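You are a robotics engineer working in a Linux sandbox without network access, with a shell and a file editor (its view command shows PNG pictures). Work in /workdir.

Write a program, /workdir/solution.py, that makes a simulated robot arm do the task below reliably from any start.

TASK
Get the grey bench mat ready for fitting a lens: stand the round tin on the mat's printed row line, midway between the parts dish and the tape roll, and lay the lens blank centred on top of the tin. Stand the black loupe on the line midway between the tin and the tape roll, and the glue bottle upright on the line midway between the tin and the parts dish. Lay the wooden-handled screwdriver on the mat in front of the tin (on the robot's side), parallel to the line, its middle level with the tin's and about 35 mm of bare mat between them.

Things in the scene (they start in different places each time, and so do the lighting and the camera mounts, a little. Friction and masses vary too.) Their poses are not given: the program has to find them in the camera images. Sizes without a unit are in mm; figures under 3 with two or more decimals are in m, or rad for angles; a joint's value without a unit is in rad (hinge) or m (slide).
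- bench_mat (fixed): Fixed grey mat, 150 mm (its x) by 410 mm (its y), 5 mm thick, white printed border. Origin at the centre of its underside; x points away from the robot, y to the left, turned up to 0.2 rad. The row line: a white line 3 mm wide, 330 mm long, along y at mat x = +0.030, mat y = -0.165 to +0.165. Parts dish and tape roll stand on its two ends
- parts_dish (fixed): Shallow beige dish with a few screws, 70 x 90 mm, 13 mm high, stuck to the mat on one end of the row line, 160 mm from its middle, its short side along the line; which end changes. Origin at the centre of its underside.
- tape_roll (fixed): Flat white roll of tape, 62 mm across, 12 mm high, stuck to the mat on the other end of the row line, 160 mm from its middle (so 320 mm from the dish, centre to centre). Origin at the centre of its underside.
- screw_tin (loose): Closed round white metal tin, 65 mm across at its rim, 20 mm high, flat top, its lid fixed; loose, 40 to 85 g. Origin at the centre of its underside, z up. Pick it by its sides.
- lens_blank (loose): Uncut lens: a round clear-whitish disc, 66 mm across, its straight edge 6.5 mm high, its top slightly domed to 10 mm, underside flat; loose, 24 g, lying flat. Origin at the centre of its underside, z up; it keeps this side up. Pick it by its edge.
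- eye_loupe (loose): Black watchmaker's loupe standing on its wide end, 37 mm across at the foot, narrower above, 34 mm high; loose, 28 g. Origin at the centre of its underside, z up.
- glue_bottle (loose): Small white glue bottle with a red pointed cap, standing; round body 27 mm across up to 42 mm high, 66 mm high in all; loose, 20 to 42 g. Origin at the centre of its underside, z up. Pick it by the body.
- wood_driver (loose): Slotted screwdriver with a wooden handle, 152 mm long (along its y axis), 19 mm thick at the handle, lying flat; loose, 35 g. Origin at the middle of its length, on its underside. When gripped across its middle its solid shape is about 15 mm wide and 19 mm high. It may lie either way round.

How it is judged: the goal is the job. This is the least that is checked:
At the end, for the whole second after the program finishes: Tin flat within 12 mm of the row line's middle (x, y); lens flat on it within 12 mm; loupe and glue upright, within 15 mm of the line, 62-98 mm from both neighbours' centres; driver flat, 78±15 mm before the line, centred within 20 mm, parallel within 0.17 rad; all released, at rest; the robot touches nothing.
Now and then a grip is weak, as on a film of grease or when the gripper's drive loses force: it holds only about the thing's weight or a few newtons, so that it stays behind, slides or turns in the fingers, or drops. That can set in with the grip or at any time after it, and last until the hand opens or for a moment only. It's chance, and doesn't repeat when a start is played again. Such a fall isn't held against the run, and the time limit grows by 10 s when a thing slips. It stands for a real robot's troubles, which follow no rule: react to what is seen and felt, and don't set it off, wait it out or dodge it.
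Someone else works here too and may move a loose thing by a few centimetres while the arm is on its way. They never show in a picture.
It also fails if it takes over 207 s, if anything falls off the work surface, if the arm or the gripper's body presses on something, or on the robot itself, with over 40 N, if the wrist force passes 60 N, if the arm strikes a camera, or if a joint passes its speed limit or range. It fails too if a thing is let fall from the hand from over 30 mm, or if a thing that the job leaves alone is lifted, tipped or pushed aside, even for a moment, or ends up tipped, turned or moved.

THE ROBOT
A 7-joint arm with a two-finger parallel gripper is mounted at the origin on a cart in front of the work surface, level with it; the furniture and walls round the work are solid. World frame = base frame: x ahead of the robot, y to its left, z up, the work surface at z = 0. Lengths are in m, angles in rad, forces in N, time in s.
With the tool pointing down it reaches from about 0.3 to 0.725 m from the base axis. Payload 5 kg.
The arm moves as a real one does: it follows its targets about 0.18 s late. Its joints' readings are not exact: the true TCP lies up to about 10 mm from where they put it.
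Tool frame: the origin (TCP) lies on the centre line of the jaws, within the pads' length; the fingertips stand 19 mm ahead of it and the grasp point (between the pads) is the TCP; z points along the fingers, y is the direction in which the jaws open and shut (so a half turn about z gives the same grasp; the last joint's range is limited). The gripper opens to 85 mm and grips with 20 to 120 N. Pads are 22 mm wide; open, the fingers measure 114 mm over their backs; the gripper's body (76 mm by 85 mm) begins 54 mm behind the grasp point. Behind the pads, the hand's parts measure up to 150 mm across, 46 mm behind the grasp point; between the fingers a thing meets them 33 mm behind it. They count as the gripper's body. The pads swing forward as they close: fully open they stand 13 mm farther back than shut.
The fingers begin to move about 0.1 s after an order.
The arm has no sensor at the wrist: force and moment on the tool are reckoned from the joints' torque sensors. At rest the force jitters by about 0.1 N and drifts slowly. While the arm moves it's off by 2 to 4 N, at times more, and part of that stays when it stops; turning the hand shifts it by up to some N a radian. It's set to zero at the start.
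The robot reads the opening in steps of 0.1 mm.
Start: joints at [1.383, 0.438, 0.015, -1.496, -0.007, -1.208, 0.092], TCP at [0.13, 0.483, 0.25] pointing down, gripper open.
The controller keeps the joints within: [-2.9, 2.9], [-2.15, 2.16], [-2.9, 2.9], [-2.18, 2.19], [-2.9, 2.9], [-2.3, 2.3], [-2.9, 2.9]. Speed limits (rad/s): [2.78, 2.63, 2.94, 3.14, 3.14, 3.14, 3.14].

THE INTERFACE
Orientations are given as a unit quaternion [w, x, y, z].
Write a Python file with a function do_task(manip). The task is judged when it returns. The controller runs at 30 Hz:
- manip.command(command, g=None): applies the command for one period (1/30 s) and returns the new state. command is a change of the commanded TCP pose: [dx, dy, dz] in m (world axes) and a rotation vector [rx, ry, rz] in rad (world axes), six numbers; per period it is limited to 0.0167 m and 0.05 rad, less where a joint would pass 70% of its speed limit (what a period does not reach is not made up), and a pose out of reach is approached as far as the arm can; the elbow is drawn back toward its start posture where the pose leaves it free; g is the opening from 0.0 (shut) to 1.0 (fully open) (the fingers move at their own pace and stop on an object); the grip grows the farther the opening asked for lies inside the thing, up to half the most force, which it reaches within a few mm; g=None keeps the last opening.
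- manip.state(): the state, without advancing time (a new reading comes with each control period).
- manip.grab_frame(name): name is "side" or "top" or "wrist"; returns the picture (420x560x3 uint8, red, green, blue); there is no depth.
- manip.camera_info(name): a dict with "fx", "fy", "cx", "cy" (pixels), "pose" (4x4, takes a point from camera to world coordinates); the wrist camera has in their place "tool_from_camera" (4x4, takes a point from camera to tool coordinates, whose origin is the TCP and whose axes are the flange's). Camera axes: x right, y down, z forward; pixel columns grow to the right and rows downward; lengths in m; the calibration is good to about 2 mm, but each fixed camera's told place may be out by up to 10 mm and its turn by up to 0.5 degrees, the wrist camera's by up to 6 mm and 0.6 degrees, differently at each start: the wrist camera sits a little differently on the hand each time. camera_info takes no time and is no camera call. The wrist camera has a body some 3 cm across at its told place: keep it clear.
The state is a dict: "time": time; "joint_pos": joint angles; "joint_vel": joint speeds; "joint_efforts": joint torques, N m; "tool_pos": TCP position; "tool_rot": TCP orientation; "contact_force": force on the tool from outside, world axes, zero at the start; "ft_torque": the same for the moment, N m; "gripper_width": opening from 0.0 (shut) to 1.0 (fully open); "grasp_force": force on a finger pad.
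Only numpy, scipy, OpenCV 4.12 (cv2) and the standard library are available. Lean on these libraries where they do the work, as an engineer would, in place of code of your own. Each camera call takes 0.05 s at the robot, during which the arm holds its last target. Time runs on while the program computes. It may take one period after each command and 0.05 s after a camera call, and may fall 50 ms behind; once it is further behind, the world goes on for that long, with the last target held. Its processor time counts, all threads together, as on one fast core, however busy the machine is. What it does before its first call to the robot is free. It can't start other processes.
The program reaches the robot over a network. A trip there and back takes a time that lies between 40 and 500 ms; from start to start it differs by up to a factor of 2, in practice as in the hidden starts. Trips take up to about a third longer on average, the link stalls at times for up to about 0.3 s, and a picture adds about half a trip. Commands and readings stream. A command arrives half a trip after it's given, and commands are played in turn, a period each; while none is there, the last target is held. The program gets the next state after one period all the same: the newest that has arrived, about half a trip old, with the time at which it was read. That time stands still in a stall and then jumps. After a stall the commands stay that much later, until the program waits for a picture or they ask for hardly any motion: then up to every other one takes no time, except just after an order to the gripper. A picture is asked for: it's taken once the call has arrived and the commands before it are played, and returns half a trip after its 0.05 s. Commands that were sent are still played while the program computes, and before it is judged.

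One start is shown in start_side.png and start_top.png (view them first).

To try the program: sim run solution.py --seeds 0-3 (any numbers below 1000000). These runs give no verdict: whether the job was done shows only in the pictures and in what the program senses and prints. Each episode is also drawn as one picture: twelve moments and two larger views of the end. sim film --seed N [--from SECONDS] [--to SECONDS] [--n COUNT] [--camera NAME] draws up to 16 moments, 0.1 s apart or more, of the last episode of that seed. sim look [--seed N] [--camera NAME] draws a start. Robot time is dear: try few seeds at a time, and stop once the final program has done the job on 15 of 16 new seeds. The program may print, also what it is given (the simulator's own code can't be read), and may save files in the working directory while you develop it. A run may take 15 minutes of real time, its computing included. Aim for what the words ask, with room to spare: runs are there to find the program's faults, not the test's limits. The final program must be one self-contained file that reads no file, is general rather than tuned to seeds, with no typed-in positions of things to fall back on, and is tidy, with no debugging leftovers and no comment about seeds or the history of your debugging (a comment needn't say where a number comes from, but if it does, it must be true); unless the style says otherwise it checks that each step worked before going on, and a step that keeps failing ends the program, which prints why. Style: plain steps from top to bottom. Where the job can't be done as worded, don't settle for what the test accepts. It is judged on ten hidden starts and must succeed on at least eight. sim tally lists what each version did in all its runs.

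View /workdir/start_side.png

View /workdir/start_top.png

```bash
cd /workdir; ls -la; sim --help; nproc; python3 -V; python3 -c "import scipy,numpy,cv2;print(scipy.__version__,numpy.__version__)"
```

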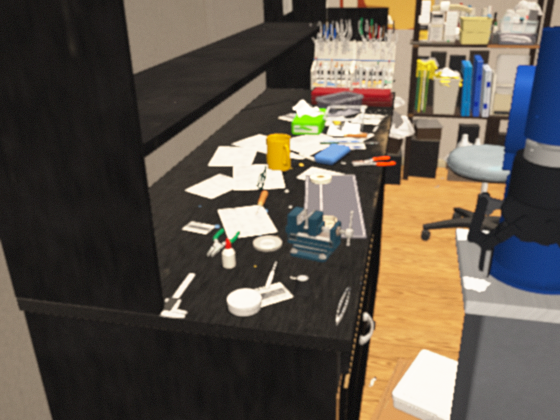

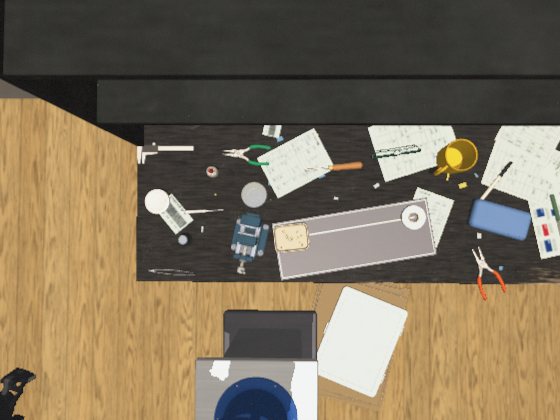

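```text
total 692
drwxr-xr-x  3 agent agent   4096 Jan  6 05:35 .
drwxr-xr-x 23 root  root    4096 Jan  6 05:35 ..
drwxr-xr-x  2 agent agent   4096 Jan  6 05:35 pics
-rw-r--r--  1 agent agent 371480 Jan  1  1970 start_side.png
-rw-r--r--  1 agent agent 322635 Jan  1  1970 start_top.png
usage: sim [-h] {run,look,film,tally} ...

positional arguments:
  {run,look,film,tally}

options:
  -h, --help            show this help message and exit
4
Python 3.13.15
1.16.1 2.3.5
```

```bash
cd /workdir; sim run --help; sim look --help; sim film --help; for s in 0 1 2 3 4 5; do sim look --seed $s --camera top; done; ls pics
```

```text
usage: sim run [-h] [--seeds SEEDS] [--film] program

positional arguments:
  program

options:
  -h, --help     show this help message and exit
  --seeds SEEDS
  --film
usage: sim look [-h] [--seed SEED] [--camera CAMERA]

options:
  -h, --help       show this help message and exit
  --seed SEED
  --camera CAMERA
usage: sim film [-h] [--seed SEED] [--from START] [--to STOP] [--n N]
                [--camera CAMERA]

options:
  -h, --help       show this help message and exit
  --seed SEED
  --from START
  --to STOP
  --n N
  --camera CAMERA
picture: /workdir/pics/look_1.png
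picture: /workdir/pics/look_2.png
picture: /workdir/pics/look_3.png
picture: /workdir/pics/look_4.png
picture: /workdir/pics/look_5.png
picture: /workdir/pics/look_6.png
look_1.png
look_2.png
look_3.png
look_4.png
look_5.png
look_6.png
```

```bash
cd /workdir; python3 -c "
import cv2,numpy as np
I=[cv2.imread(f'pics/look_{i}.png') for i in range(1,7)]
print(I[0].shape)
I=[cv2.resize(i[100:320,110:560],None,fx=2,fy=2,interpolation=cv2.INTER_CUBIC) for i in I]
cv2.imwrite('m.png',np.vstack([np.hstack(I[i:i+2]) for i in (0,2,4)]))"
```

View /workdir/m.png

```text
(420, 560, 3)
```

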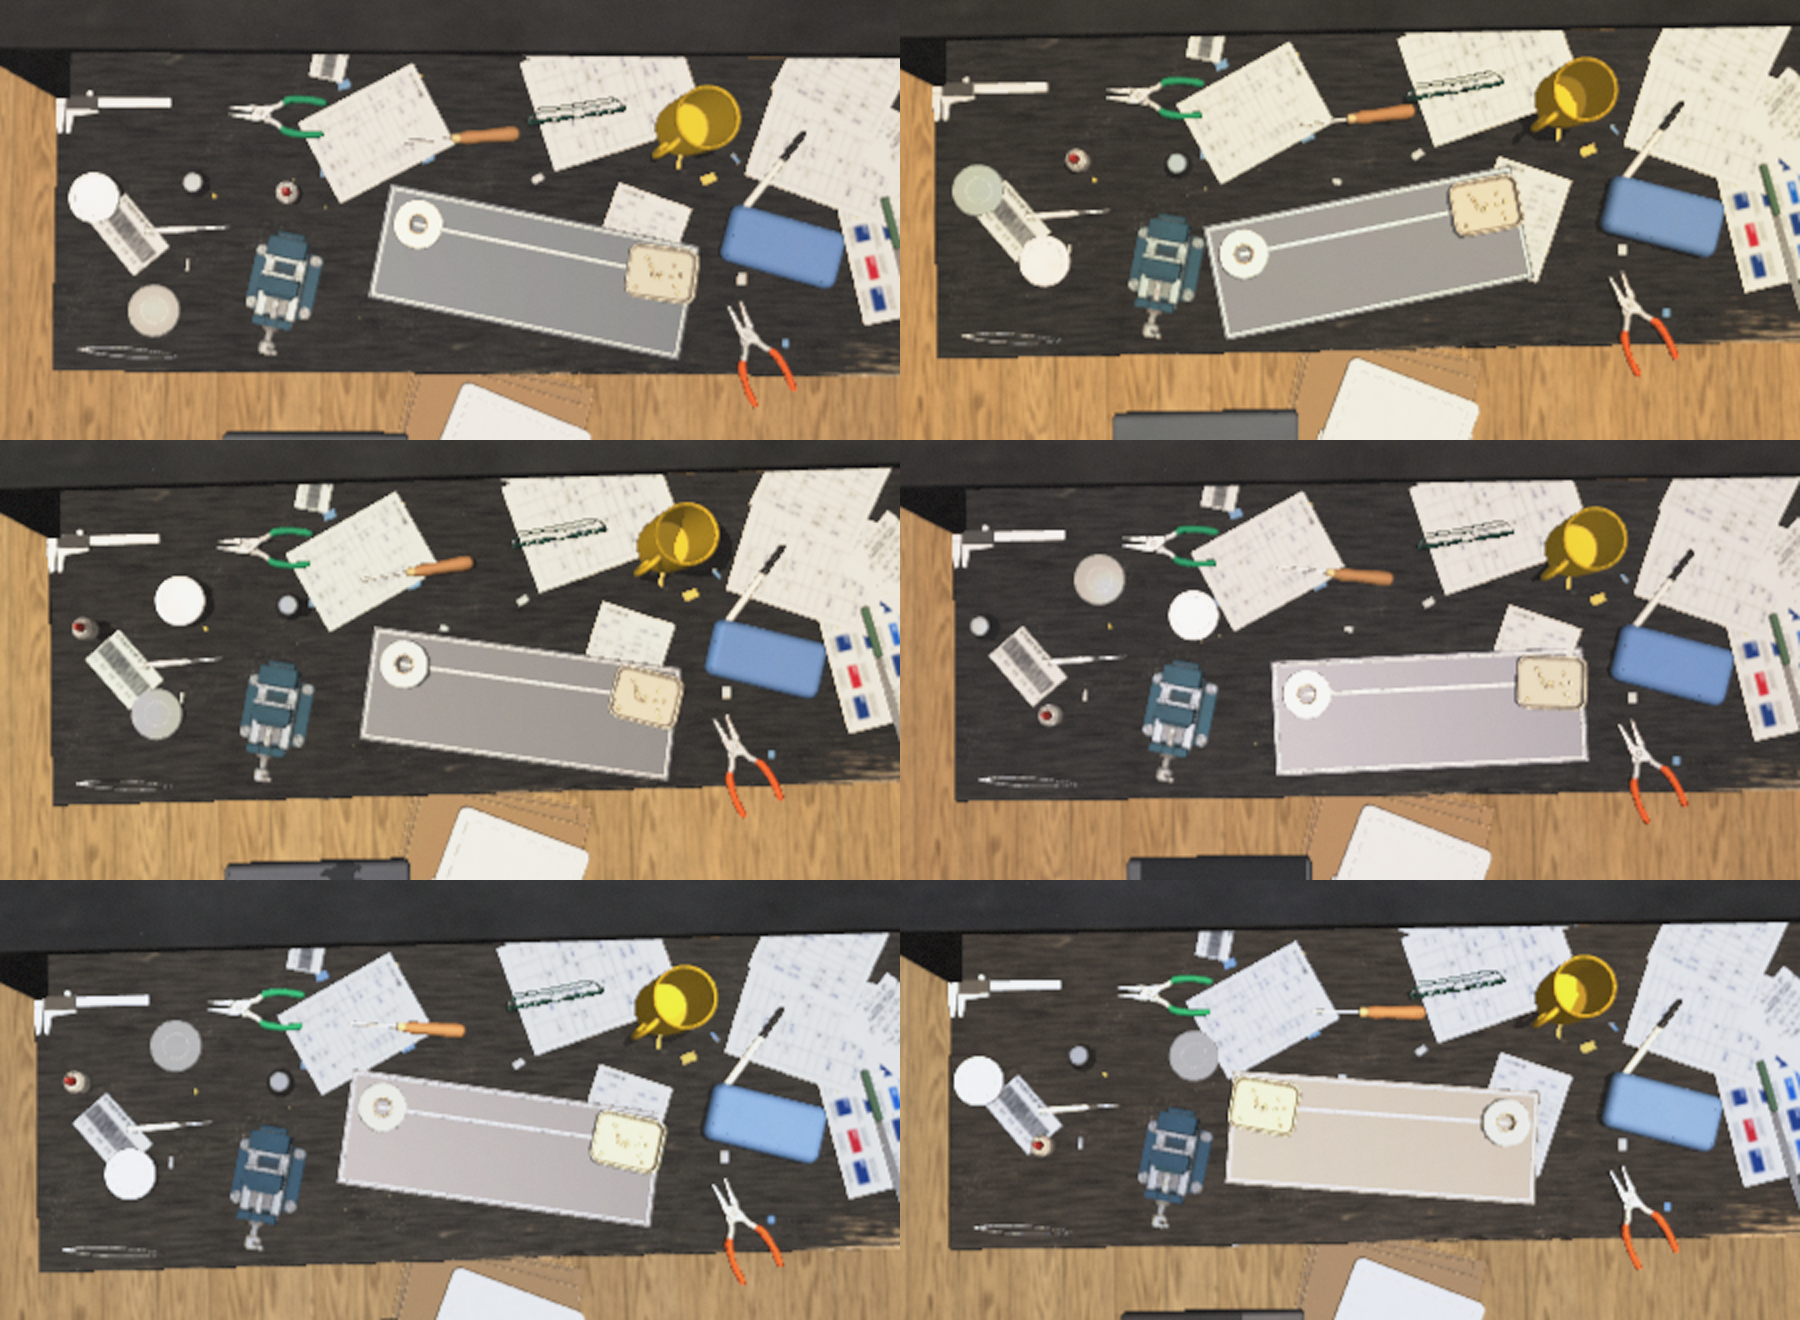

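```bash
cd /workdir; mkdir -p d; cat > probe.py <<'E'
import numpy as np, cv2, pickle
np.set_printoptions(precision=4,suppress=True)
def do_task(m):
    s=m.state(); print(s)
    for n in ('side','top','wrist'):
        print(n,m.camera_info(n))
        im=m.grab_frame(n); cv2.imwrite(f'd/p_{n}.png',im[:,:,::-1]); print(m.state()['time'])
    for i in range(10): print(m.command([0]*6)['time'])
E
sim run probe.py --seeds 0; ls d pics
```

```text
seed 0: ran (3.13 s)
  peaks (forces smoothed over 0.04 s; joint_speed as a share of its limit): {'wrist_N': 0.05, 'joint_speed': 0.0}
  printed:
    {'time': 0.0, 'joint_pos': array([ 1.3833,  0.4381,  0.0151, -1.4968, -0.0067, -1.208 ,  0.0917]), 'joint_vel': array([-0.0033, -0.0014, -0.0028, -0.0005,  0.0014,  0.0054,  0.0003]), 'joint_efforts': array([ -0.0524, -52.6881,  -3.4979,  25.8958,  -1.108 ,  -0.0618,
             0.0444]), 'tool_pos': array([0.1298, 0.4825, 0.2498]), 'tool_rot': array([ 0.0004,  0.7936,  0.6084, -0.0005]), 'contact_force': array([0., 0., 0.]), 'ft_torque': array([-0.0015, -0.001 , -0.0022]), 'grasp_force': 0.0, 'gripper_width': 0.9995316159250586}
    side {'fx': 541.8350108273536, 'fy': 541.8350108273536, 'cx': 286.9887289080414, 'cy': 209.27049442075747, 'pose': array([[-0.9724, -0.0895,  0.2154,  0.2513],
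           [-0.233 ,  0.4148, -0.8796,  1.0705],
           [-0.0106, -0.9055, -0.4242,  0.5987],
           [ 0.    ,  0.    ,  0.    ,  1.    ]])}
    0.2667
    top {'fx': 517.5457954784478, 'fy': 517.5457954784478, 'cx': 287.75792330713085, 'cy': 207.8906711041815, 'pose': array([[-0.0002, -0.9989,  0.0477,  0.4963],
           [-1.    ,  0.0001, -0.0011, -0.0722],
           [ 0.0011, -0.0477, -0.9989,  1.3539],
           [ 0.    ,  0.    ,  0.    ,  1.    ]])}
    0.775
    wrist {'fx': 471.6302530311101, 'fy': 471.6302530311101, 'cx': 276.219277640369, 'cy': 210.56454120057364, 'tool_from_camera': array([[-0.    , -0.9553, -0.2957,  0.0747],
           [ 1.    ,  0.0003, -0.0012,  0.0194],
           [ 0.0012, -0.2957,  0.9553, -0.1237],
           [ 0.    ,  0.    ,  0.    ,  1.    ]])}
    1.2167
    1.2583
    1.2917
    1.3
    1.3333
    1.375
    1.4167
    1.4417
    1.475
    1.5167
    1.5417
seed 0 drawn, picture: /workdir/pics/film_1_0.png
1 run
d:
p_side.png
p_top.png
p_wrist.png

pics:
film_1_0.png
look_1.png
look_2.png
look_3.png
look_4.png
look_5.png
look_6.png
```

View /workdir/pics/film_1_0.png

View /workdir/d/p_wrist.png

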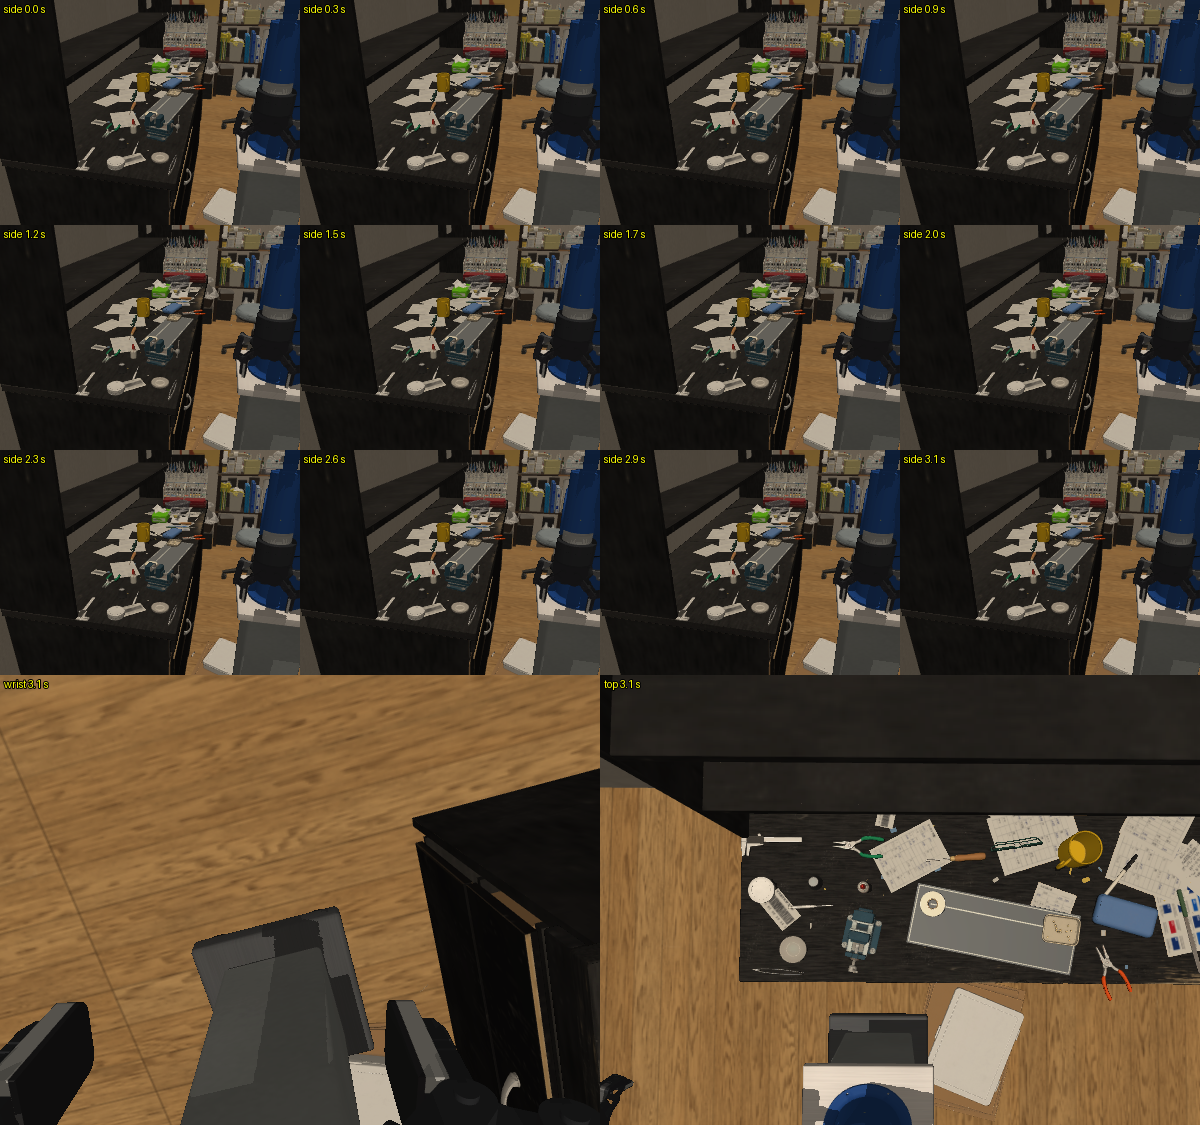

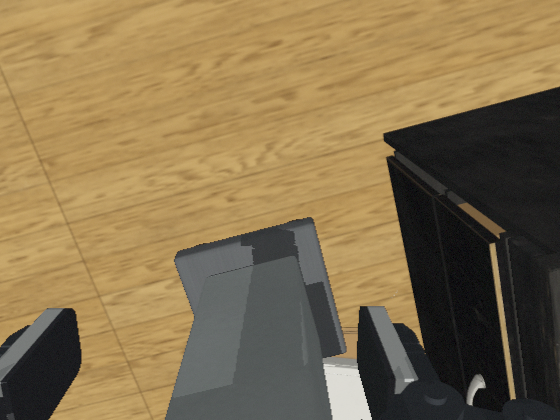

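```bash
cd /workdir; cat > geo.py <<'E'
import numpy as np, cv2
side=dict(fx=541.835,cx=286.99,cy=209.27,pose=np.array([[-0.9724, -0.0895,  0.2154,  0.2513],[-0.233 ,  0.4148, -0.8796,  1.0705],[-0.0106, -0.9055, -0.4242,  0.5987],[0,0,0,1]]))
top=dict(fx=517.546,cx=287.758,cy=207.89,pose=np.array([[-0.0002, -0.9989,  0.0477,  0.4963],[-1.    ,  0.0001, -0.0011, -0.0722],[ 0.0011, -0.0477, -0.9989,  1.3539],[0,0,0,1]]))
def proj(c,P):
    q=(np.asarray(P)-c['pose'][:3,3])@c['pose'][:3,:3]
    return np.stack([q[...,0]/q[...,2]*c['fx']+c['cx'],q[...,1]/q[...,2]*c['fx']+c['cy']],-1)
def ray(c,u,v): return c['pose'][:3,:3]@np.array([(u-c['cx'])/c['fx'],(v-c['cy'])/c['fx'],1])
def back(c,u,v,z):
    r=ray(c,u,v);o=c['pose'][:3,3];return o+r*(z-o[2])/r[2]
if __name__=='__main__':
    im=cv2.imread('d/p_top.png')
    X,Y=np.meshgrid(np.arange(.85,.25,-.0007),np.arange(.4,-.7,-.0007),indexing='ij')
    uv=proj(top,np.stack([X,Y,0*X],-1)).astype('f4')
    o=cv2.remap(im,uv[...,0],uv[...,1],cv2.INTER_CUBIC)
    for x in np.arange(.3,.85,.1): r=int((.85-x)/.0007);cv2.line(o,(0,r),(2000,r),(0,255,0));cv2.putText(o,f'{x:.1f}',(0,r),0,.5,(0,0,255))
    for y in np.arange(-.6,.4,.1): r=int((.4-y)/.0007);cv2.line(o,(r,0),(r,2000),(0,255,0));cv2.putText(o,f'{y:.1f}',(r,20),0,.5,(0,0,255))
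    cv2.imwrite('m.png',o)
    s=cv2.imread('d/p_side.png'); g=lambda i:(255*(i/255)**.5).astype('u1')
    cv2.imwrite('m2.png',np.hstack([cv2.resize(g(s),None,fx=2,fy=2),cv2.resize(g(im),None,fx=2,fy=2)]))
E
python3 geo.py
```

View /workdir/m.png

View /workdir/m2.png

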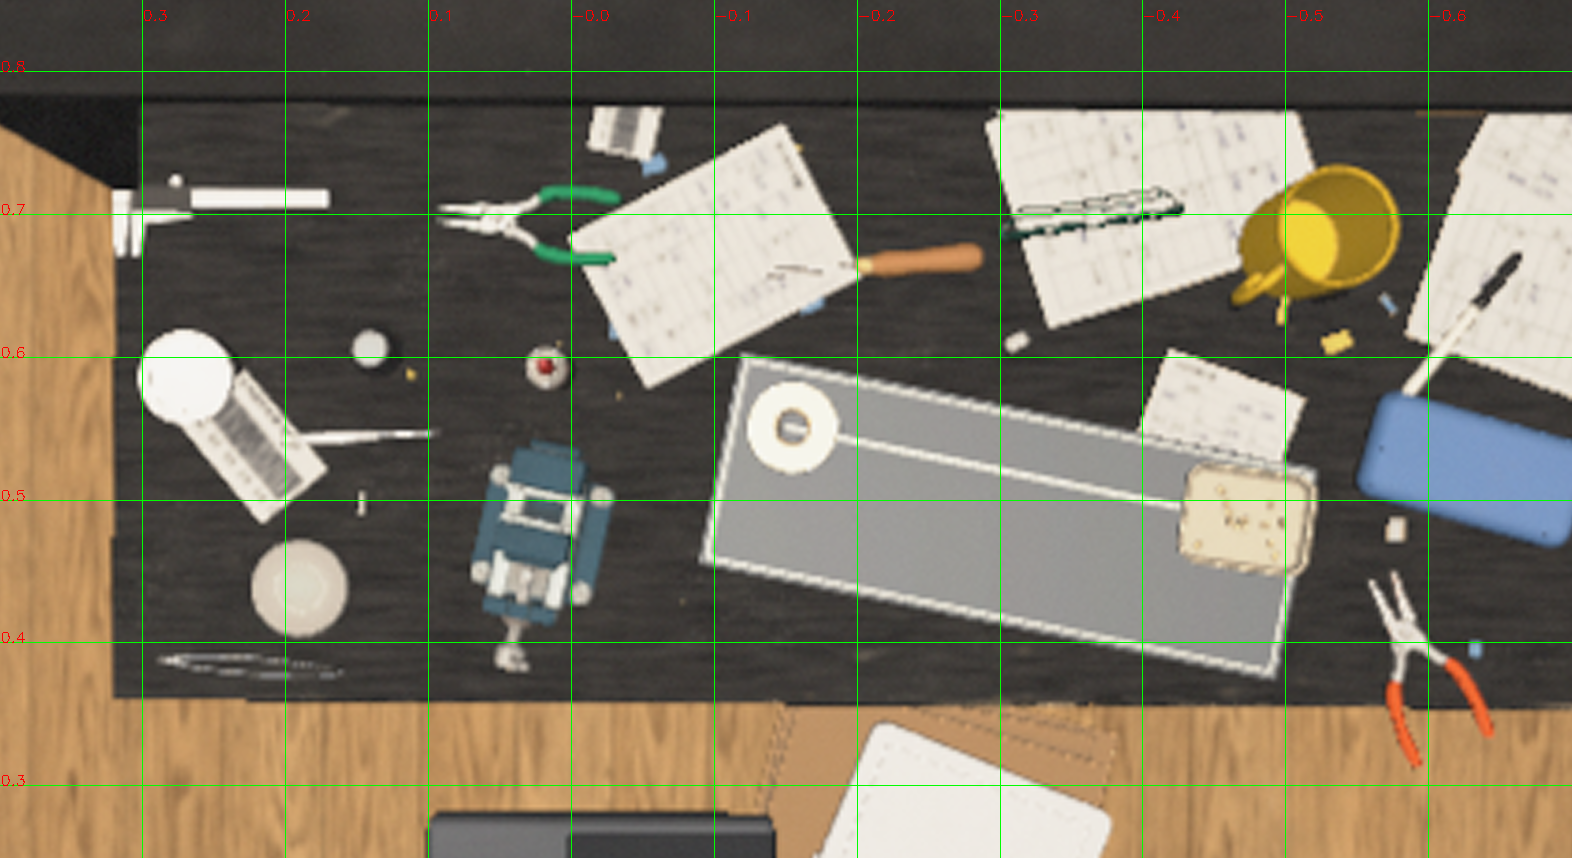

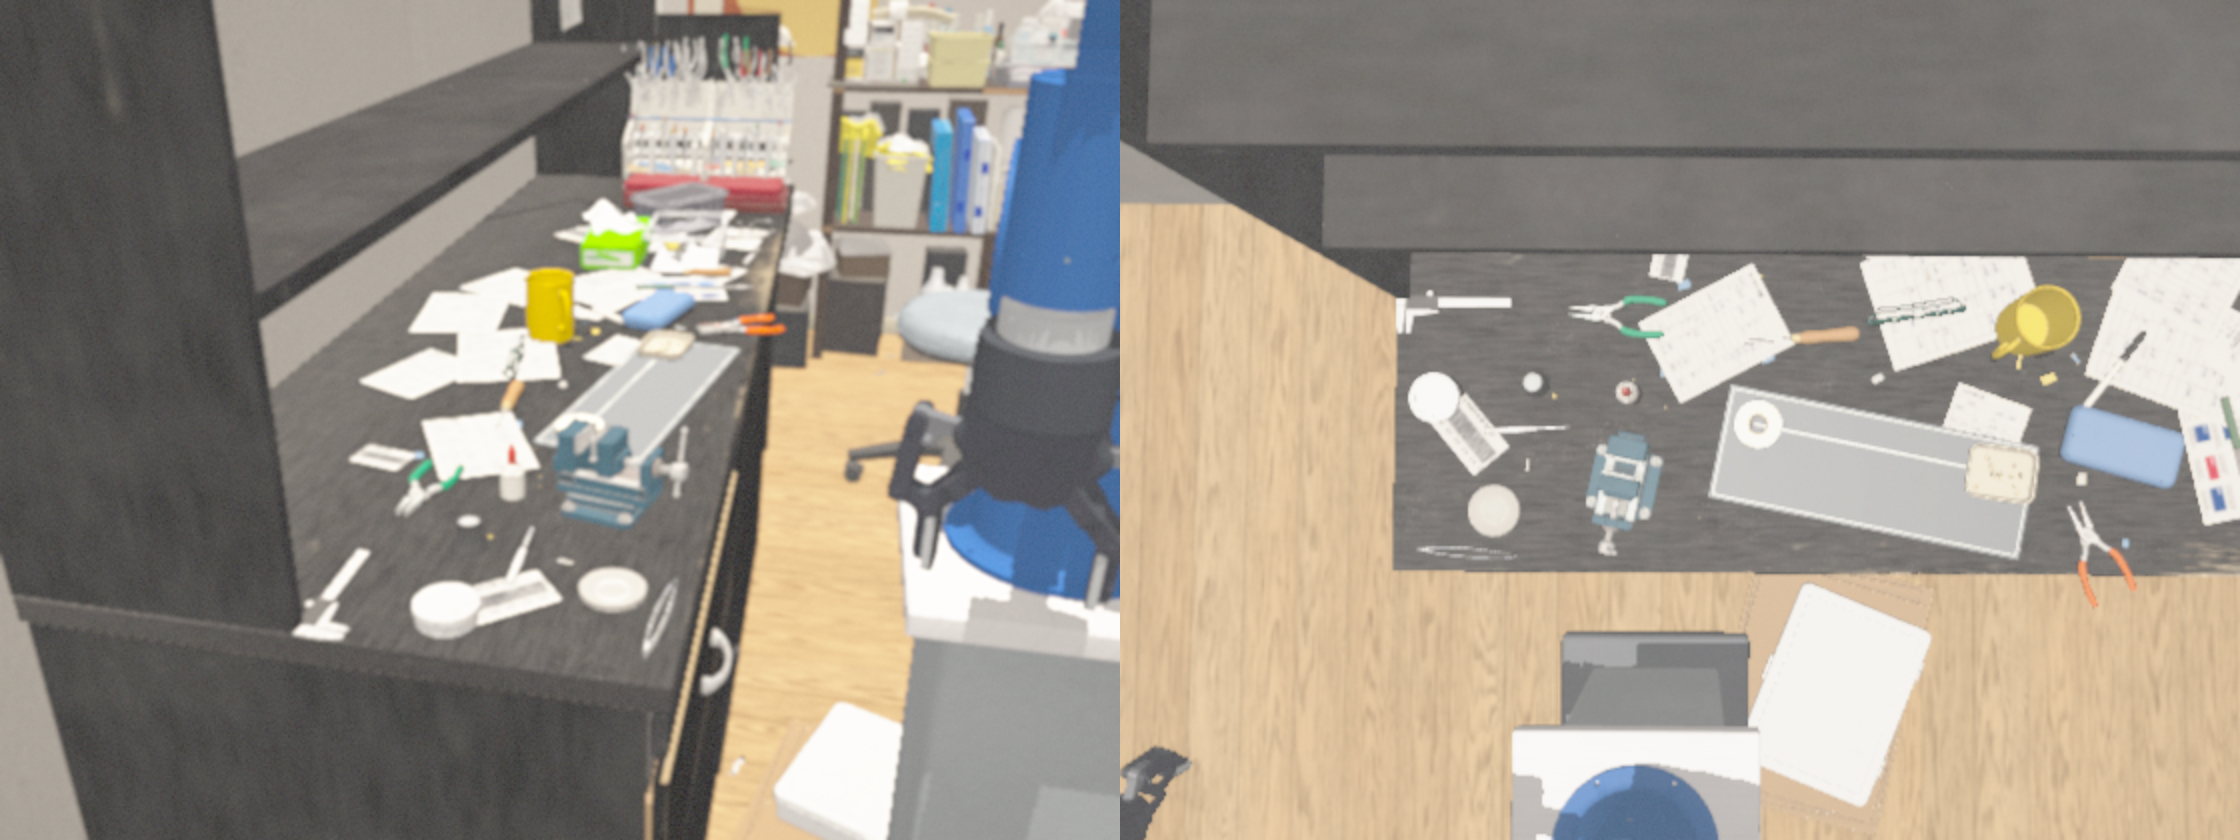

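```bash
cd /workdir; for s in $(seq 6 29); do sim look --seed $s --camera top >/dev/null; done; for s in $(seq 0 29); do cp pics/look_$((s+1)).png d/top_$s.png; done; python3 -c "
import cv2,numpy as np
I=[cv2.imread(f'd/top_{i}.png') for i in range(6,30)]
I=[cv2.resize(i[110:300,120:480],None,fx=1.4,fy=1.4,interpolation=cv2.INTER_CUBIC) for i in I]
cv2.imwrite('m.png',np.vstack([np.hstack(I[i:i+4]) for i in range(0,24,4)]))"
```

View /workdir/m.png

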